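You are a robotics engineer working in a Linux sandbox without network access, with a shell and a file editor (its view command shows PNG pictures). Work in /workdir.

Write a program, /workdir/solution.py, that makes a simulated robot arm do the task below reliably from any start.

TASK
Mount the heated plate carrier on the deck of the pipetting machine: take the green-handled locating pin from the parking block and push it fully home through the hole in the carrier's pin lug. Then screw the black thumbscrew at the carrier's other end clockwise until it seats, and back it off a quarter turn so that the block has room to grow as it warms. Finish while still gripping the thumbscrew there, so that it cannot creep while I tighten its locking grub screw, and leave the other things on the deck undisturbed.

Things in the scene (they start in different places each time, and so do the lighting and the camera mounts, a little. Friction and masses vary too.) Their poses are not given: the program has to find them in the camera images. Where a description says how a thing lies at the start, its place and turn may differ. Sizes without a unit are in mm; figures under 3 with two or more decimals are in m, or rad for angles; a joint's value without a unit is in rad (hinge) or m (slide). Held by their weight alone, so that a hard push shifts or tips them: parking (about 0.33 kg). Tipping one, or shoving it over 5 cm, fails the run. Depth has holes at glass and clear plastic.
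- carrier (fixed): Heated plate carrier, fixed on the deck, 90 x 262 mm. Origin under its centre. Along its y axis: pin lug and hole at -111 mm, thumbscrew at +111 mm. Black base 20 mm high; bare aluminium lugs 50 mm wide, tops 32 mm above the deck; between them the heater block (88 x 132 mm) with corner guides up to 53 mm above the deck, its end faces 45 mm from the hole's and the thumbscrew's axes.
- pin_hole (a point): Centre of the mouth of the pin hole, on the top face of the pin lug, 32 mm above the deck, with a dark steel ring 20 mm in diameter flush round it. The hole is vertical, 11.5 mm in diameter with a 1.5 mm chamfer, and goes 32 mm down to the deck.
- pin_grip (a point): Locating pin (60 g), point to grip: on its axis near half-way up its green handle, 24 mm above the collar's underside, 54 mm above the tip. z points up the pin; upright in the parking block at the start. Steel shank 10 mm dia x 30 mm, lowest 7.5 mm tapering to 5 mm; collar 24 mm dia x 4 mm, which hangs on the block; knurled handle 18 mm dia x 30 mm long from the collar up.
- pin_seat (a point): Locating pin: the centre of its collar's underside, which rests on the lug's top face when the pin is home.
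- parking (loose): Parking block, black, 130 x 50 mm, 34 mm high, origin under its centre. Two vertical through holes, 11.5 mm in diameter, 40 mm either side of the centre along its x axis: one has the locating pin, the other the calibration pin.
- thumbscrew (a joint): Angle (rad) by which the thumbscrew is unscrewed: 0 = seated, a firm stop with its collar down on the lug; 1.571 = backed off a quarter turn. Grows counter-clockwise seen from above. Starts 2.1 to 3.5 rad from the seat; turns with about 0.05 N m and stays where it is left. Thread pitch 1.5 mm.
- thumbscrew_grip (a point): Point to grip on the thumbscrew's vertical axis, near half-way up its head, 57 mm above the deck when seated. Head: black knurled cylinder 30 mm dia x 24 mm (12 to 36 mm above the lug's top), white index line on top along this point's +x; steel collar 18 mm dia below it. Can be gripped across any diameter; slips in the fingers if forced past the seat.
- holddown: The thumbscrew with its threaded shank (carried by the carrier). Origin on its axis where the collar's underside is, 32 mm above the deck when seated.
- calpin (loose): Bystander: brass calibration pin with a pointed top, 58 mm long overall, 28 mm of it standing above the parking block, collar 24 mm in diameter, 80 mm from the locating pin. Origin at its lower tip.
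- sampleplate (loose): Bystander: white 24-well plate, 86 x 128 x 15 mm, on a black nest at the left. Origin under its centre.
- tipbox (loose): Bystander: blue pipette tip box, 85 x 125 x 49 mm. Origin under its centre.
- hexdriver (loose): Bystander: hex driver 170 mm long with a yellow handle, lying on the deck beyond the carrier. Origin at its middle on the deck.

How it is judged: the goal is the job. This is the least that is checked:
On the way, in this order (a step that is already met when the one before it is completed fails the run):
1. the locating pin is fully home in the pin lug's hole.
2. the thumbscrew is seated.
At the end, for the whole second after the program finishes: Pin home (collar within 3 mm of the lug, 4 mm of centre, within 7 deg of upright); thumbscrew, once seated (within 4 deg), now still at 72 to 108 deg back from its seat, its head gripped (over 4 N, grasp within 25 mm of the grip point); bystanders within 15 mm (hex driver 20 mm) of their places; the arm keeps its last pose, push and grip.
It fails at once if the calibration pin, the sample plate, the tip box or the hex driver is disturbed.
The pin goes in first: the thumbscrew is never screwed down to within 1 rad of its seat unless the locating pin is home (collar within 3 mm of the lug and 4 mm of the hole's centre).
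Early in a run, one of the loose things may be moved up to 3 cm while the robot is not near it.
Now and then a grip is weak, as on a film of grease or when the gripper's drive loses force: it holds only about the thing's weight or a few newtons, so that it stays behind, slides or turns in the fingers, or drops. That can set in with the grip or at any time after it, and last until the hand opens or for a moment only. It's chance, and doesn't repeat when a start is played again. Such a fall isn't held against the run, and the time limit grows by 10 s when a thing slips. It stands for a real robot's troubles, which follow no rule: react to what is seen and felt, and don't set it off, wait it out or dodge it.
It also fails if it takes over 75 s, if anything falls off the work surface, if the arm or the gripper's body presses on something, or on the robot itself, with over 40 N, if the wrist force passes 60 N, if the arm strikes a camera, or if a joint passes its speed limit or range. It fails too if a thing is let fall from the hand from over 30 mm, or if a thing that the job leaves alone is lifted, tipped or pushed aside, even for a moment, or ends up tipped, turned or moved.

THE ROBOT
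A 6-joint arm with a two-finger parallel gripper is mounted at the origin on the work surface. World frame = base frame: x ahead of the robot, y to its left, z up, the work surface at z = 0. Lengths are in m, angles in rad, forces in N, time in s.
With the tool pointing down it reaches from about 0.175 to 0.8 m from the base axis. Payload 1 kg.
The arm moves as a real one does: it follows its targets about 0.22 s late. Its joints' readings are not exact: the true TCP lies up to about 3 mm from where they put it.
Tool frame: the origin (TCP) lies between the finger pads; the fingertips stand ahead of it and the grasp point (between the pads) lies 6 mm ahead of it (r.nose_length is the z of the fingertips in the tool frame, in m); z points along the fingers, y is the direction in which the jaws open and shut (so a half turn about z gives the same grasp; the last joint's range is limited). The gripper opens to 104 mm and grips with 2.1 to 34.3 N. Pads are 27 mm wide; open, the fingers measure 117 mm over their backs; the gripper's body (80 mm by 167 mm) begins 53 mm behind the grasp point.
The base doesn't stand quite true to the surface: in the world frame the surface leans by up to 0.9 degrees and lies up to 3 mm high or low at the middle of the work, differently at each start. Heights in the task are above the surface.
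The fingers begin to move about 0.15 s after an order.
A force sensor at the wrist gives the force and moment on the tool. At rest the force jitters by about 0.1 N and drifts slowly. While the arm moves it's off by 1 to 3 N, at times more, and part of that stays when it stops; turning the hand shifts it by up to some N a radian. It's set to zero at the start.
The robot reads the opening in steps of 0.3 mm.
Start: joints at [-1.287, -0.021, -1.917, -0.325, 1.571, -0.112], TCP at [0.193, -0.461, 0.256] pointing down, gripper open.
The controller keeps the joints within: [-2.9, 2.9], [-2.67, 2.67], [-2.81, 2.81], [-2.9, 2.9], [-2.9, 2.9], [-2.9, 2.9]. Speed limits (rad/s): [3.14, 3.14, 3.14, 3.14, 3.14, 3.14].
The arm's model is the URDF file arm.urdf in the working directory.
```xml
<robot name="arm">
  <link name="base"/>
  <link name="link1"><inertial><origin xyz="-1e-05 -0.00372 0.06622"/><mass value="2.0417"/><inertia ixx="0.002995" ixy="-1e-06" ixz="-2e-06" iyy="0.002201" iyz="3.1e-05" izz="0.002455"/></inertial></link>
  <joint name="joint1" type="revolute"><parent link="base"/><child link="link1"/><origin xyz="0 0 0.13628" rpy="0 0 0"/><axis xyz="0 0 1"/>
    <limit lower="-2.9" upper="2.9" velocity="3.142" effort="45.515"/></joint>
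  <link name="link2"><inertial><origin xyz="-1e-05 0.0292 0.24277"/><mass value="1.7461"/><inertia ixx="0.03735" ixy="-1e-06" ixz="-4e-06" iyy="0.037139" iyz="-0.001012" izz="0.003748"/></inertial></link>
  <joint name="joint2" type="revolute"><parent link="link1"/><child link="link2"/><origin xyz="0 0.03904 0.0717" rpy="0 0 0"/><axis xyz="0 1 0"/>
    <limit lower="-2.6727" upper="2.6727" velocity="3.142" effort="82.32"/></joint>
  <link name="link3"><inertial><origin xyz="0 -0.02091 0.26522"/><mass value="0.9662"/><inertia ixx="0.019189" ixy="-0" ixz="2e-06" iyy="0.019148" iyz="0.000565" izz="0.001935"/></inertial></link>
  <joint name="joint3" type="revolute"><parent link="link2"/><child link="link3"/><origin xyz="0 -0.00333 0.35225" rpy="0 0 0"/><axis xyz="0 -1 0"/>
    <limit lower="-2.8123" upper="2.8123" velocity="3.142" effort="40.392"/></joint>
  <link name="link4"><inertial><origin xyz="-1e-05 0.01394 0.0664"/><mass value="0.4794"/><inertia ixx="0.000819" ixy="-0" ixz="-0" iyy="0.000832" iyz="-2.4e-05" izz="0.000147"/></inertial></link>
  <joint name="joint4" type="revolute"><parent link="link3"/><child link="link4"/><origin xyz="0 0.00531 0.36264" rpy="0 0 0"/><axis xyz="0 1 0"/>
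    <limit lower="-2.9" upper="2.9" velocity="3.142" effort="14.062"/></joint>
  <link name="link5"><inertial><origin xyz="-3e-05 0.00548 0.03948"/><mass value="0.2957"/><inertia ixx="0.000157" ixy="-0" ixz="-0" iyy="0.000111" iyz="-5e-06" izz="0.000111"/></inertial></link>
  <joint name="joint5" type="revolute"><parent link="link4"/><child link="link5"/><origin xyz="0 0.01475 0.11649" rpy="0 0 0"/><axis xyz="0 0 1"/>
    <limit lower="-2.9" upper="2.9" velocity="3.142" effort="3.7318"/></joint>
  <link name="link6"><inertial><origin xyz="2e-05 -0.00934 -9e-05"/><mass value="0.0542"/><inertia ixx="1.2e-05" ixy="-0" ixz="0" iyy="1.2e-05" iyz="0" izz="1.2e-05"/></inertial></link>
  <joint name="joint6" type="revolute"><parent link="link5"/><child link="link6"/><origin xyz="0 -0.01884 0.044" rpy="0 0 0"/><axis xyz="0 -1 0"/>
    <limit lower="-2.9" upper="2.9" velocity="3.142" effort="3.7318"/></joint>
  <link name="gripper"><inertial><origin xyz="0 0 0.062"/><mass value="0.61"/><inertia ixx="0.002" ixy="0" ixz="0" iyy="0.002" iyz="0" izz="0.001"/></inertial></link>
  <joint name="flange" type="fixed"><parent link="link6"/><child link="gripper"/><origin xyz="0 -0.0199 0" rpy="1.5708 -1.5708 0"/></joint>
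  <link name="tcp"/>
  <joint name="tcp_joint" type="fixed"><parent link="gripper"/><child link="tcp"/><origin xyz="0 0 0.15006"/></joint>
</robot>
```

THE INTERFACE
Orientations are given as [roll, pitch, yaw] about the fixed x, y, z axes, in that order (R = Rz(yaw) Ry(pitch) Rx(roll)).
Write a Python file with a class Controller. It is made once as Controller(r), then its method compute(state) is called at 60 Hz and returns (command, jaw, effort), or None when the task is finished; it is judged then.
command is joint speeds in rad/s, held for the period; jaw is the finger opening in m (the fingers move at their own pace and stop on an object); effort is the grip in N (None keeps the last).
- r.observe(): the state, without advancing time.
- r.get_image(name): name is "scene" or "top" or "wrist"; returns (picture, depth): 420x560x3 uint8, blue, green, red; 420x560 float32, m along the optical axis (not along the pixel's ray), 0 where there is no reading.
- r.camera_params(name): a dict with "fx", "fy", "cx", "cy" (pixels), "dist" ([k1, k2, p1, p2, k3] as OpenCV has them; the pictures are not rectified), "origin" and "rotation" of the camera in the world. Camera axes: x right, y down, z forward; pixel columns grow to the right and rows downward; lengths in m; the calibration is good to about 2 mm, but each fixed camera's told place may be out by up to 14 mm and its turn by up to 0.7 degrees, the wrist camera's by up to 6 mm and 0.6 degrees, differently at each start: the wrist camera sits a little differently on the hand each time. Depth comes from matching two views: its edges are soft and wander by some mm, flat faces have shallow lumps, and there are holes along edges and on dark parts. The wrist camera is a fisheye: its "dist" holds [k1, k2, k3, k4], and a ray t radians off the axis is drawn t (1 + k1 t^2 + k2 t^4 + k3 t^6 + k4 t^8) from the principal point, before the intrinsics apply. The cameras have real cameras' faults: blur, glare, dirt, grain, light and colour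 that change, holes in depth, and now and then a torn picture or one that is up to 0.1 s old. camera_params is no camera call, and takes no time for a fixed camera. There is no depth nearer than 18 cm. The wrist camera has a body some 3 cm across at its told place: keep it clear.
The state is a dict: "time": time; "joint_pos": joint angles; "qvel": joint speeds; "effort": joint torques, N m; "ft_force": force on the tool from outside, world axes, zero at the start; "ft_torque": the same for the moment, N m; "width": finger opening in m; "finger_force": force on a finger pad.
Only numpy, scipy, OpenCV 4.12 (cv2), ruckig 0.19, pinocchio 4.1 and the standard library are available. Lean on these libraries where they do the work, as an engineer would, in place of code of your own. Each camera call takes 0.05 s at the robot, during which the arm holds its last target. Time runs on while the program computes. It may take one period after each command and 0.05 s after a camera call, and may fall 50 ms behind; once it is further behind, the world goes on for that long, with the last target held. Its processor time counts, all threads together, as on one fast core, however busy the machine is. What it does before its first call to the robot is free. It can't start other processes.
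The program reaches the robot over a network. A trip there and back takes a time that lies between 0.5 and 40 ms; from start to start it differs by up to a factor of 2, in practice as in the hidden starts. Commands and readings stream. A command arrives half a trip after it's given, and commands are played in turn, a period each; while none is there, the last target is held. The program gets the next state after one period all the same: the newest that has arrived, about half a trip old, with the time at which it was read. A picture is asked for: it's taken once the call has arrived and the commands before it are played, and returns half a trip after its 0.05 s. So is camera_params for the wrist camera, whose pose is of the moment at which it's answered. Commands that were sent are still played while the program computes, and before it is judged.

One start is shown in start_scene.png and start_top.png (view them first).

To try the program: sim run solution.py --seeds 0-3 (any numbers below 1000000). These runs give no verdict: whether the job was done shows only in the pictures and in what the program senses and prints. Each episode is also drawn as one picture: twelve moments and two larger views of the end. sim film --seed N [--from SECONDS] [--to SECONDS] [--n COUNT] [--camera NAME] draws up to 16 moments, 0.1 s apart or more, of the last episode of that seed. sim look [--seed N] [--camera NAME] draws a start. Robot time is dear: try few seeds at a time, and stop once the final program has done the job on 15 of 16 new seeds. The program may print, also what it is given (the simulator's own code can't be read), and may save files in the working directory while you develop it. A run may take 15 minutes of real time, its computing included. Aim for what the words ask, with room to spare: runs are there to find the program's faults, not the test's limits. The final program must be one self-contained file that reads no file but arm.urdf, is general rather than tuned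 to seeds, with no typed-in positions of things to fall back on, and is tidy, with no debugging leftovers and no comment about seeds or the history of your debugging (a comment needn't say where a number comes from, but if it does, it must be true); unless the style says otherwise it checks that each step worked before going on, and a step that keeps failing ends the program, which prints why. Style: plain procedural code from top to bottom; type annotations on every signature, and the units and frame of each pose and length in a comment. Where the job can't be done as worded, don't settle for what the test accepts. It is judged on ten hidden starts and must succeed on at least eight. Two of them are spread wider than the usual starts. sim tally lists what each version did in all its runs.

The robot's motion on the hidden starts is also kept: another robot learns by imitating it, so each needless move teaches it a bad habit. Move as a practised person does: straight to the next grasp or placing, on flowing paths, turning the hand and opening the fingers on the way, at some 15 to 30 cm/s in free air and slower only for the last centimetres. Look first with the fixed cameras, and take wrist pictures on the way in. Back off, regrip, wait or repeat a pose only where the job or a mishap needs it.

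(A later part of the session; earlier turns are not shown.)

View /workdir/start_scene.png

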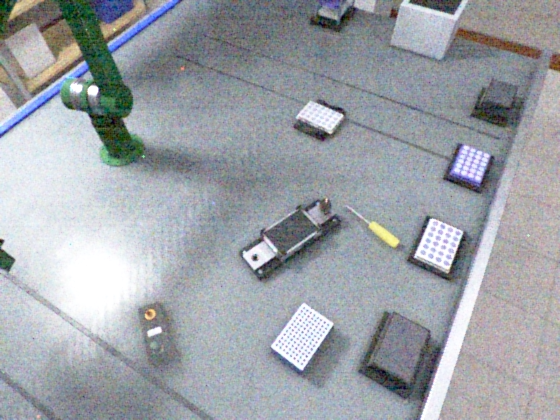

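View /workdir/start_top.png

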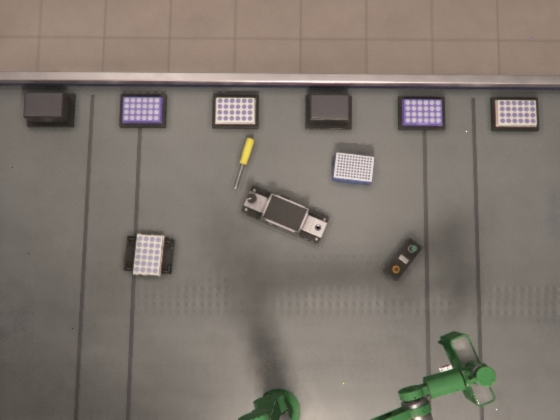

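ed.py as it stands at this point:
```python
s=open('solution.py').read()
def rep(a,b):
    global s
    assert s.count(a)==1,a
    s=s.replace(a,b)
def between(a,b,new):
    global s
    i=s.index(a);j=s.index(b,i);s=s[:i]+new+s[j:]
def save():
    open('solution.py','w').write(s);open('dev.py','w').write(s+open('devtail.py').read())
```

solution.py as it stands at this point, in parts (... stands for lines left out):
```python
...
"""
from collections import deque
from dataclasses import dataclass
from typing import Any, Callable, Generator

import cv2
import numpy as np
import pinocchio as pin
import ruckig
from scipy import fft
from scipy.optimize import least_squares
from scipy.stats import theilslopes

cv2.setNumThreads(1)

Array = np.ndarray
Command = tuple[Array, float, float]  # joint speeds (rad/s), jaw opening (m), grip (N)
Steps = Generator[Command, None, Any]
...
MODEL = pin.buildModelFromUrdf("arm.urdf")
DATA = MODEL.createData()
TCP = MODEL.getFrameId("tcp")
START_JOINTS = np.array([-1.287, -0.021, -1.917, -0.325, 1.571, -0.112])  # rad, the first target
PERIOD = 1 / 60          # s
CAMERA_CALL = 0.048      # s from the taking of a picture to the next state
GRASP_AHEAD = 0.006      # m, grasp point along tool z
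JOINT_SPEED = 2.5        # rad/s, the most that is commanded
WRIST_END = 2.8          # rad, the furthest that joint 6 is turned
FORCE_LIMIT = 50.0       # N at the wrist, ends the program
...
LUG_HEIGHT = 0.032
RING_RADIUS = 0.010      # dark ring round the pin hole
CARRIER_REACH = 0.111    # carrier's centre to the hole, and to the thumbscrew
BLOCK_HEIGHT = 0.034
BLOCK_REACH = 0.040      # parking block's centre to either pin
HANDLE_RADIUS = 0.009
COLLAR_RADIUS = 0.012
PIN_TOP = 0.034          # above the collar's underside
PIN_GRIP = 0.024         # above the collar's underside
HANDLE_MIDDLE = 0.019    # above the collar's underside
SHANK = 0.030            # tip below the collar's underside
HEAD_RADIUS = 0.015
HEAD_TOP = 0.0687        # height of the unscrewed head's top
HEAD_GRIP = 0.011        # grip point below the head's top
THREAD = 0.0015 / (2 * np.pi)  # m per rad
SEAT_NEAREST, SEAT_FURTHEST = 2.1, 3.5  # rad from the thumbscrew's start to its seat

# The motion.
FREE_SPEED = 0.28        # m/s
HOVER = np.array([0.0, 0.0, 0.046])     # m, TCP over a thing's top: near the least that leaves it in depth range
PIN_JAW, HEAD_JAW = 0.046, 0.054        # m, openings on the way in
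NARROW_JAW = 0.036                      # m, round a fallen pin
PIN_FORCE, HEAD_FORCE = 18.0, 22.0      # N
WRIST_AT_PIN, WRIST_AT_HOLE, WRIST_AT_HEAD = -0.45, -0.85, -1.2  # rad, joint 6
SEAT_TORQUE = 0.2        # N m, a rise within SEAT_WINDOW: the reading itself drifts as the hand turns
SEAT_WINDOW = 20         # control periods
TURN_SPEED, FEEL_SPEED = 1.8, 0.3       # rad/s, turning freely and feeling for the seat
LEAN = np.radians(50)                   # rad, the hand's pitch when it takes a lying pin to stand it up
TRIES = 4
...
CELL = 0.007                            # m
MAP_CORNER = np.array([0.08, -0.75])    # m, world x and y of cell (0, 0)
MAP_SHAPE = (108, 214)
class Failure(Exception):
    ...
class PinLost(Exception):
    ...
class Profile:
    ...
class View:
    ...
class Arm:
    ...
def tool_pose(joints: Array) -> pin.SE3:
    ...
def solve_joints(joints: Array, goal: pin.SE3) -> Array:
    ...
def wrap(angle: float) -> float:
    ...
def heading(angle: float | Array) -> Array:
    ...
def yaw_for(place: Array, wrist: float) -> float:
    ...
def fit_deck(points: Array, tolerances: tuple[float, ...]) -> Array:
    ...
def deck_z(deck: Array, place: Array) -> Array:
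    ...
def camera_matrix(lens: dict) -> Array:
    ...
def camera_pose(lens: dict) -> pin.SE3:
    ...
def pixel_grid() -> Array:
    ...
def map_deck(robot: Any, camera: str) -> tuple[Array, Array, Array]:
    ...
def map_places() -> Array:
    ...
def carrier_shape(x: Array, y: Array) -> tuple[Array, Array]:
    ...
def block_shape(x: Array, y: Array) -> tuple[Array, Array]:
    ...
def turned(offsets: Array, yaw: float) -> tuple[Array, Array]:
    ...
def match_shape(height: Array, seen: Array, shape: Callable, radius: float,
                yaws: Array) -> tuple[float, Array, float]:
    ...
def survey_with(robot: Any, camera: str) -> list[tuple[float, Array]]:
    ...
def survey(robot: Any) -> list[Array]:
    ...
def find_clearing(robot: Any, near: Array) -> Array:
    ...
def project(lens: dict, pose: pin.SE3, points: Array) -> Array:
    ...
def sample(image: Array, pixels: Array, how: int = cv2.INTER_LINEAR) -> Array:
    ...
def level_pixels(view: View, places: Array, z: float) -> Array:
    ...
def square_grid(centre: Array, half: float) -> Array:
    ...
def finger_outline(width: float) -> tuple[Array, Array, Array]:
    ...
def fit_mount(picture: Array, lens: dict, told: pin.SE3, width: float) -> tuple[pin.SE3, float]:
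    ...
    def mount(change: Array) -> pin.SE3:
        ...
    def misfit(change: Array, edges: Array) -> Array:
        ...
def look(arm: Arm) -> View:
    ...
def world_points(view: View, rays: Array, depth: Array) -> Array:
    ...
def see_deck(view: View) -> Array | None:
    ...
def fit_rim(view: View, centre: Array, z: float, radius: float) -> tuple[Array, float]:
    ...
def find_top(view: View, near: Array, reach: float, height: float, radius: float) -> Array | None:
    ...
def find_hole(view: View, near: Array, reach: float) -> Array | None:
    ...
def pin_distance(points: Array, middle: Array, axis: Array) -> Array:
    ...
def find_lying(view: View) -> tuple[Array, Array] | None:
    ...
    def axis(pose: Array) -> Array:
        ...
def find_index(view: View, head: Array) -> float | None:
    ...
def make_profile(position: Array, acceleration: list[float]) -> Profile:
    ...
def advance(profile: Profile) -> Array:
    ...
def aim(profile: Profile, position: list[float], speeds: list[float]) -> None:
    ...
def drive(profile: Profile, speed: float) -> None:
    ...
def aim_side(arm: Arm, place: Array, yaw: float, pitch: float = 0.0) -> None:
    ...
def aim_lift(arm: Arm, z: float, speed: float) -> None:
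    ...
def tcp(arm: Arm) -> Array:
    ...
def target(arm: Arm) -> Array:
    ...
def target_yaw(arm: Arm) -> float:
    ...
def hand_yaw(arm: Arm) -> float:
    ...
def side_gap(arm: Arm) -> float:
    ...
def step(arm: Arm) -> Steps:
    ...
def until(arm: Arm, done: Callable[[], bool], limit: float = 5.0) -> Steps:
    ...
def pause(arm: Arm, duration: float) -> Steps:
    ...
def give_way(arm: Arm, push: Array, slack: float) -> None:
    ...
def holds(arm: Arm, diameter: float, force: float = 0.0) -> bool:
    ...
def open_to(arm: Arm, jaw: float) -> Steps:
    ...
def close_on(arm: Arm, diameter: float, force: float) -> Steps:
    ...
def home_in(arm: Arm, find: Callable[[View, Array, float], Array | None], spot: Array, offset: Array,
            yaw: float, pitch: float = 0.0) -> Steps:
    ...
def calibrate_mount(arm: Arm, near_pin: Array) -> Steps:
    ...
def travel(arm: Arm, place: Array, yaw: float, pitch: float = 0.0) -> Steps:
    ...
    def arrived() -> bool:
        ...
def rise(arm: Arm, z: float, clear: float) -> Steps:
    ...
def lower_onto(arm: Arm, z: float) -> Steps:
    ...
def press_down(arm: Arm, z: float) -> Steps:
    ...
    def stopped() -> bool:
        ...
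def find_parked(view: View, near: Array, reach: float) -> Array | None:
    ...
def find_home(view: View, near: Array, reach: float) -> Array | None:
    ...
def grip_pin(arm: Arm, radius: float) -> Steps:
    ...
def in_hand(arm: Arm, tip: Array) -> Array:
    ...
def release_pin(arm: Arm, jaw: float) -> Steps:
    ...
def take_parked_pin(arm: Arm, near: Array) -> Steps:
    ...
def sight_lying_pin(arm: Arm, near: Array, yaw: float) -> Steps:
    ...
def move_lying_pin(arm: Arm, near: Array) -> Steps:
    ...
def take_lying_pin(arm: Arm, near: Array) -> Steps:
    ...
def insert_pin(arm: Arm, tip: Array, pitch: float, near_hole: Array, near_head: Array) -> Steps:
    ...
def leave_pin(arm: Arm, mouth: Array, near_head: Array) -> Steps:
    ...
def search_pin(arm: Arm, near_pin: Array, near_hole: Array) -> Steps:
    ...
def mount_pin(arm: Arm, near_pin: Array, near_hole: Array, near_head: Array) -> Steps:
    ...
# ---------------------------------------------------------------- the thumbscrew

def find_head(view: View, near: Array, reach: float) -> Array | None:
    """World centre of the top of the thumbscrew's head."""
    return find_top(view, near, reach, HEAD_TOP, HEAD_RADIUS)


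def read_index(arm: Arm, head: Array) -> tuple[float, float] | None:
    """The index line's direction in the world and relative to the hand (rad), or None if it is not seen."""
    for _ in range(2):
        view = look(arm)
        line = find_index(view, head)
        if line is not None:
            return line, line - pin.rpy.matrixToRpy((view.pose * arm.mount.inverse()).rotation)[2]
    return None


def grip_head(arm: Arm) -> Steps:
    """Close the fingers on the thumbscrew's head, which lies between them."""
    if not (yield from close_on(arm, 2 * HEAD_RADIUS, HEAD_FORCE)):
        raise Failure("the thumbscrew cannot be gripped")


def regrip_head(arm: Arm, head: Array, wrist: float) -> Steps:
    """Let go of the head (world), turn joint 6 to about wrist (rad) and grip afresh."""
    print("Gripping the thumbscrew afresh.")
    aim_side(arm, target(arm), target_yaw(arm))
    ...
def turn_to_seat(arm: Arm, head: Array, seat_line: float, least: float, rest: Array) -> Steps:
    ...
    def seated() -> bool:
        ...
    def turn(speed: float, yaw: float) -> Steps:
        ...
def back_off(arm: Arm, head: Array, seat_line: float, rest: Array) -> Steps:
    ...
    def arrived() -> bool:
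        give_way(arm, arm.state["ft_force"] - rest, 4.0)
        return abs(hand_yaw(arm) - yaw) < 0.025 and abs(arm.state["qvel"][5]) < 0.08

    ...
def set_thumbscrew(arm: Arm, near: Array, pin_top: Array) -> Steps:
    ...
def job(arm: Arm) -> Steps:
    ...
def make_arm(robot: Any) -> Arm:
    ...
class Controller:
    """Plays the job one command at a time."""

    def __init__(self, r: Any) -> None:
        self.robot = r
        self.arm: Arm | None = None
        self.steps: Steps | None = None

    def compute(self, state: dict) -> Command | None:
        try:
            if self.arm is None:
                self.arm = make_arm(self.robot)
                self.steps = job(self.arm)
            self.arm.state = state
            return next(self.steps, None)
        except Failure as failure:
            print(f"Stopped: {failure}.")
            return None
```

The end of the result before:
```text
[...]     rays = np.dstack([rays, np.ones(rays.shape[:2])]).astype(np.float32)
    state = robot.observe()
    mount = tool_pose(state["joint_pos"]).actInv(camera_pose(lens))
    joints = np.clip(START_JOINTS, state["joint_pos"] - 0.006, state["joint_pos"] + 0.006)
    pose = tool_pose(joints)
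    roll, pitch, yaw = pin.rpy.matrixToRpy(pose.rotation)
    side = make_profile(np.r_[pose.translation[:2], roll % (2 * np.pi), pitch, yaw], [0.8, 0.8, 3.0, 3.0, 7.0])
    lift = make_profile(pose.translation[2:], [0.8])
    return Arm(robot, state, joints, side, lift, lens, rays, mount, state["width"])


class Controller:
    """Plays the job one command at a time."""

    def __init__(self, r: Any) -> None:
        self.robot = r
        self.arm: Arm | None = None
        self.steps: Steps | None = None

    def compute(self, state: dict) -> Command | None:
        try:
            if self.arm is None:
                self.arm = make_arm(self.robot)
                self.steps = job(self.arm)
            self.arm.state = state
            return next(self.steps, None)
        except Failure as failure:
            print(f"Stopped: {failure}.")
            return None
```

```bash
cd /workdir; python - <<'E'
import ed,re
from ed import *
rep("THREAD = 0.0015 / (2 * np.pi)  # m per rad\n","")
between("def read_index(","def grip_head(",'''def read_index(arm: Arm, head: Array) -> tuple[float, float] | None:
    """The index line's direction (rad) in the world and relative to the hand, if two pictures agree on it."""
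    lines = []
    for _ in range(TRIES):
        view = look(arm)
        line = find_index(view, head)
        if line is None:
            continue
        if any(abs(wrap(line - earlier)) < 0.1 for earlier in lines):
            return line, line - pin.rpy.matrixToRpy((view.pose * arm.mount.inverse()).rotation)[2]
        lines.append(line)
    return None


''')
rep('abs(hand_yaw(arm) - yaw) < 0.025 and abs(arm.state["qvel"][5]) < 0.08','abs(hand_yaw(arm) - yaw) < 0.04 and abs(arm.state["qvel"][5]) < 0.05')
rep('''    def compute(self, state: dict) -> Command | None:
''','''    def compute(self, state: dict) -> Command | None:
        """The next command, or None when the job is done or has failed."""
''')
rep("import pinocchio as pin\n","import pinocchio as pino\n")
ed.s=re.sub(r"\bpin\.(SE3|rpy|log3|build|frames|compute|LOCAL)",r"pino.\1",ed.s)
save()
E
grep -n "\bpin\.[a-zA-Z]" solution.py; awk 'length>120{print FNR}' solution.py; sim run solution.py --seeds 100-115 > final.txt; grep -v "drawn\|printed" final.txt | sed 's/peaks (forces.*limit)://'
```

```text
seed 100: ran (17.01 s, 0.15 s of it while the program computed)
   {'wrist_N': 19.32, 'joint_speed': 0.57}
    Seat felt, with the index line -1 deg from where expected.
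    Done: pin home, thumbscrew held 91 deg back from its seat.
seed 101: ran (15.97 s, 0.11 s of it while the program computed)
   {'wrist_N': 20.41, 'joint_speed': 0.57}
    Seat felt, with the index line 1 deg from where expected.
    Done: pin home, thumbscrew held 90 deg back from its seat.
seed 102: ran (14.91 s, 0.11 s of it while the program computed)
   {'wrist_N': 23.3, 'joint_speed': 0.57}
    Seat felt, with the index line -1 deg from where expected.
    Done: pin home, thumbscrew held 93 deg back from its seat.
seed 103: ran (16.01 s, 0.12 s of it while the program computed)
   {'wrist_N': 11.44, 'joint_speed': 0.57}
    Seat felt, with the index line 0 deg from where expected.
    Done: pin home, thumbscrew held 94 deg back from its seat.
seed 104: ran (15.87 s, 0.1 s of it while the program computed)
   {'wrist_N': 15.87, 'joint_speed': 0.57}
    Seat felt, with the index line -1 deg from where expected.
    Done: pin home, thumbscrew held 93 deg back from its seat.
seed 105: ran (17.15 s, 0.12 s of it while the program computed)
   {'wrist_N': 18.26, 'joint_speed': 0.57}
    Seat felt, with the index line -1 deg from where expected.
    Done: pin home, thumbscrew held 93 deg back from its seat.
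seed 106: ran (15.83 s, 0.07 s of it while the program computed)
   {'wrist_N': 12.5, 'joint_speed': 0.57}
    Seat felt, with the index line 0 deg from where expected.
    Done: pin home, thumbscrew held 90 deg back from its seat.
seed 107: ran (16.11 s, 0.11 s of it while the program computed)
   {'wrist_N': 14.17, 'joint_speed': 0.57}
    Seat felt, with the index line 0 deg from where expected.
    Done: pin home, thumbscrew held 91 deg back from its seat.
seed 108: ran (15.39 s, 0.05 s of it while the program computed)
   {'wrist_N': 15.12, 'joint_speed': 0.57}
    Seat felt, with the index line -1 deg from where expected.
    Done: pin home, thumbscrew held 92 deg back from its seat.
seed 109: ran (16.05 s, 0.1 s of it while the program computed)
   {'wrist_N': 20.29, 'joint_speed': 0.57}
    Seat felt, with the index line 1 deg from where expected.
    Done: pin home, thumbscrew held 89 deg back from its seat.
seed 110: ran (17.55 s, 0.12 s of it while the program computed)
   {'wrist_N': 17.1, 'joint_speed': 0.57}
    Seat felt, with the index line 0 deg from where expected.
    Done: pin home, thumbscrew held 92 deg back from its seat.
seed 111: ran (16.68 s, 0.1 s of it while the program computed)
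   {'wrist_N': 16.3, 'joint_speed': 0.57}
    Seat felt, with the index line -0 deg from where expected.
    Done: pin home, thumbscrew held 91 deg back from its seat.
seed 112: ran (15.2 s, 0.06 s of it while the program computed)
   {'wrist_N': 14.28, 'joint_speed': 0.57}
    Seat felt, with the index line -0 deg from where expected.
    Done: pin home, thumbscrew held 91 deg back from its seat.
seed 113: ran (15.52 s, 0.07 s of it while the program computed)
   {'wrist_N': 26.85, 'joint_speed': 0.57}
    Seat felt, with the index line 0 deg from where expected.
    Done: pin home, thumbscrew held 92 deg back from its seat.
seed 114: ran (15.58 s, 0.13 s of it while the program computed)
   {'wrist_N': 21.79, 'joint_speed': 0.57}
    Seat felt, with the index line 0 deg from where expected.
    Done: pin home, thumbscrew held 88 deg back from its seat.
seed 115: ran (15.83 s, 0.12 s of it while the program computed)
   {'wrist_N': 14.89, 'joint_speed': 0.57}
    Seat felt, with the index line -3 deg from where expected.
    Done: pin home, thumbscrew held 96 deg back from its seat.
16 run
```

```bash
cd /workdir; python - <<'E'
import re,cv2,numpy as np
fs=re.findall(r'picture: (\S+)',open('final.txt').read());A=[];B=[]
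for f in fs:
    im=cv2.imread(f);a=im[0:225,0:300];b=im[450:675,900:1200]
    A.append(np.hstack([cv2.resize(x[40:,50:290],None,fx=1.05,fy=1.05) for x in (a,b)]))
    B.append(np.hstack([cv2.resize(im[875:1075,220:420],(250,250)),im[760:1010,780:1060]]))
g=lambda L:np.vstack([np.hstack(L[i:i+4]) for i in range(0,len(L),4)])
print(len(fs));cv2.imwrite('T.png',g(A));cv2.imwrite('S.png',g(B))
E
sim tally
```

View /workdir/T.png

View /workdir/S.png

```text
16
versions 1-3: 11 runs
version 4, dev.py: 6 runs, on seeds 2-7; peak wrist force 26 N, highest fall 0 mm, largest shift of a thing to be left alone 2 mm
version 5, dev.py: 12 runs, on seeds 4-15; peak wrist force 25 N, highest fall 0 mm, largest shift of a thing to be left alone 2 mm
version 6, drop.py: 2 runs, on seeds 16-17; peak wrist force 5 N, highest fall 59 mm, largest shift of a thing to be left alone 2 mm
version 7, drop.py: 2 runs, on seeds 16-17; peak wrist force 47 N, highest fall 54 mm, largest shift of a thing to be left alone 2 mm
version 8, drop.py: 1 runs, on seeds 16; peak wrist force 19 N, highest fall 59 mm, largest shift of a thing to be left alone 2 mm
version 9, w.py: 1 runs, on seeds 18; peak wrist force 14 N, highest fall 0 mm, largest shift of a thing to be left alone 0 mm
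version 10, w.py: 1 runs, on seeds 19; peak wrist force 18 N, highest fall 0 mm, largest shift of a thing to be left alone 2 mm
version 11, drop.py: 1 runs, on seeds 20; peak wrist force 8 N, highest fall 45 mm, largest shift of a thing to be left alone 2 mm
version 12, drop.py: 1 runs, on seeds 21; peak wrist force 20 N, highest fall 19 mm, largest shift of a thing to be left alone 4 mm
version 13, drop.py: 1 runs, on seeds 20; peak wrist force 16 N, highest fall 56 mm, largest shift of a thing to be left alone 0 mm
version 14, drop.py: 2 runs, on seeds 22-23; peak wrist force 18 N, highest fall 53 mm, largest shift of a thing to be left alone 2 mm
version 15, solution.py as it stands: 16 runs, on seeds 100-115; peak wrist force 27 N, highest fall 0 mm, largest shift of a thing to be left alone 3 mm
```

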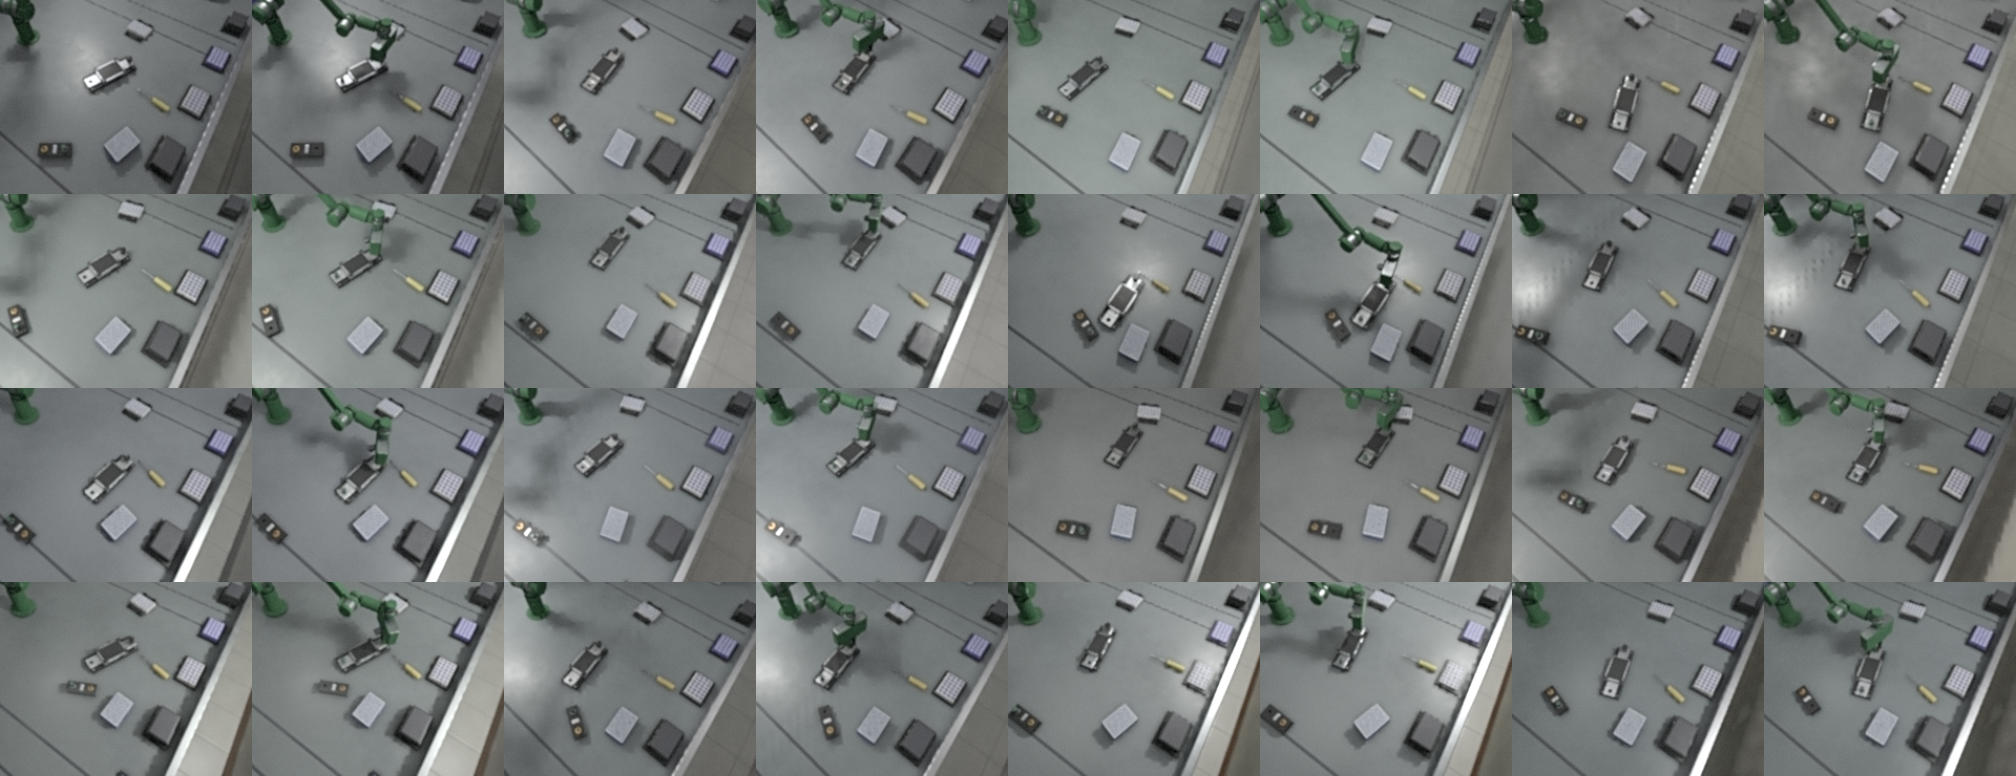

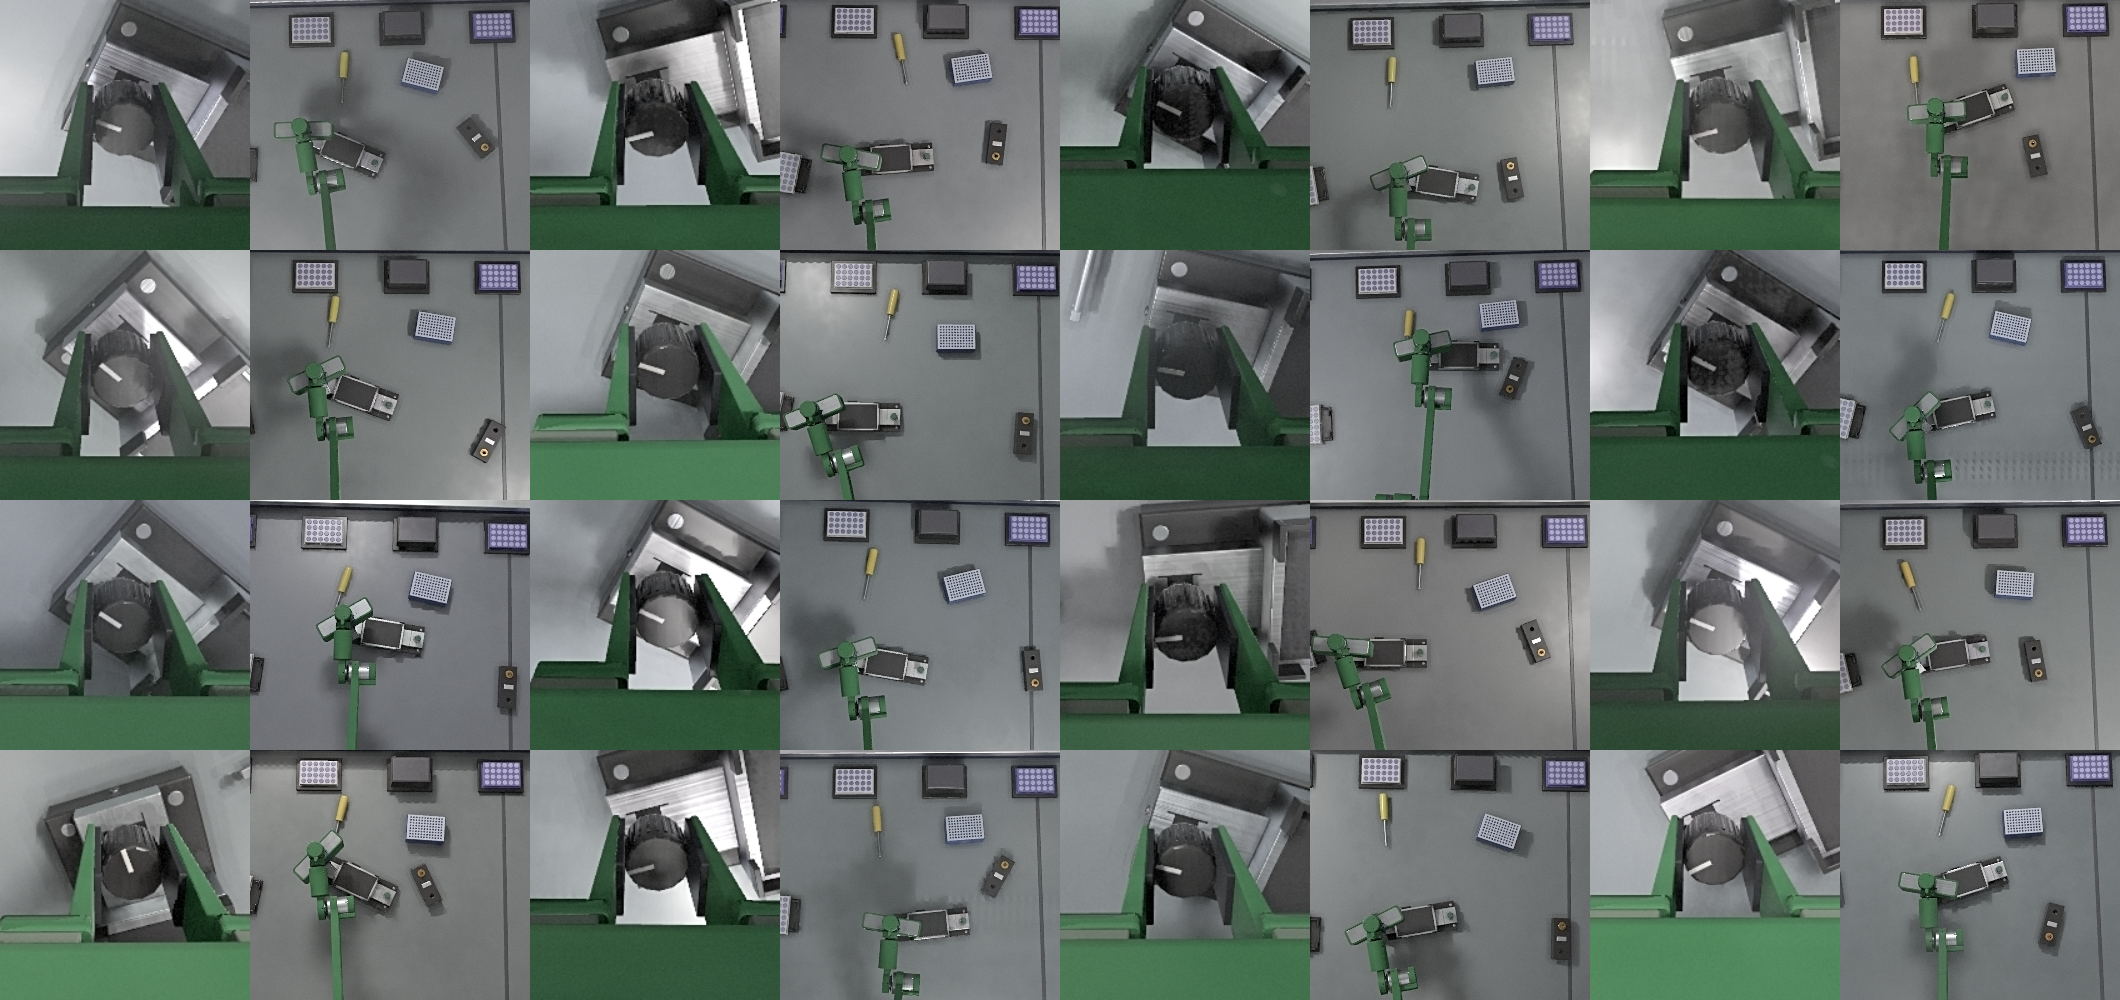

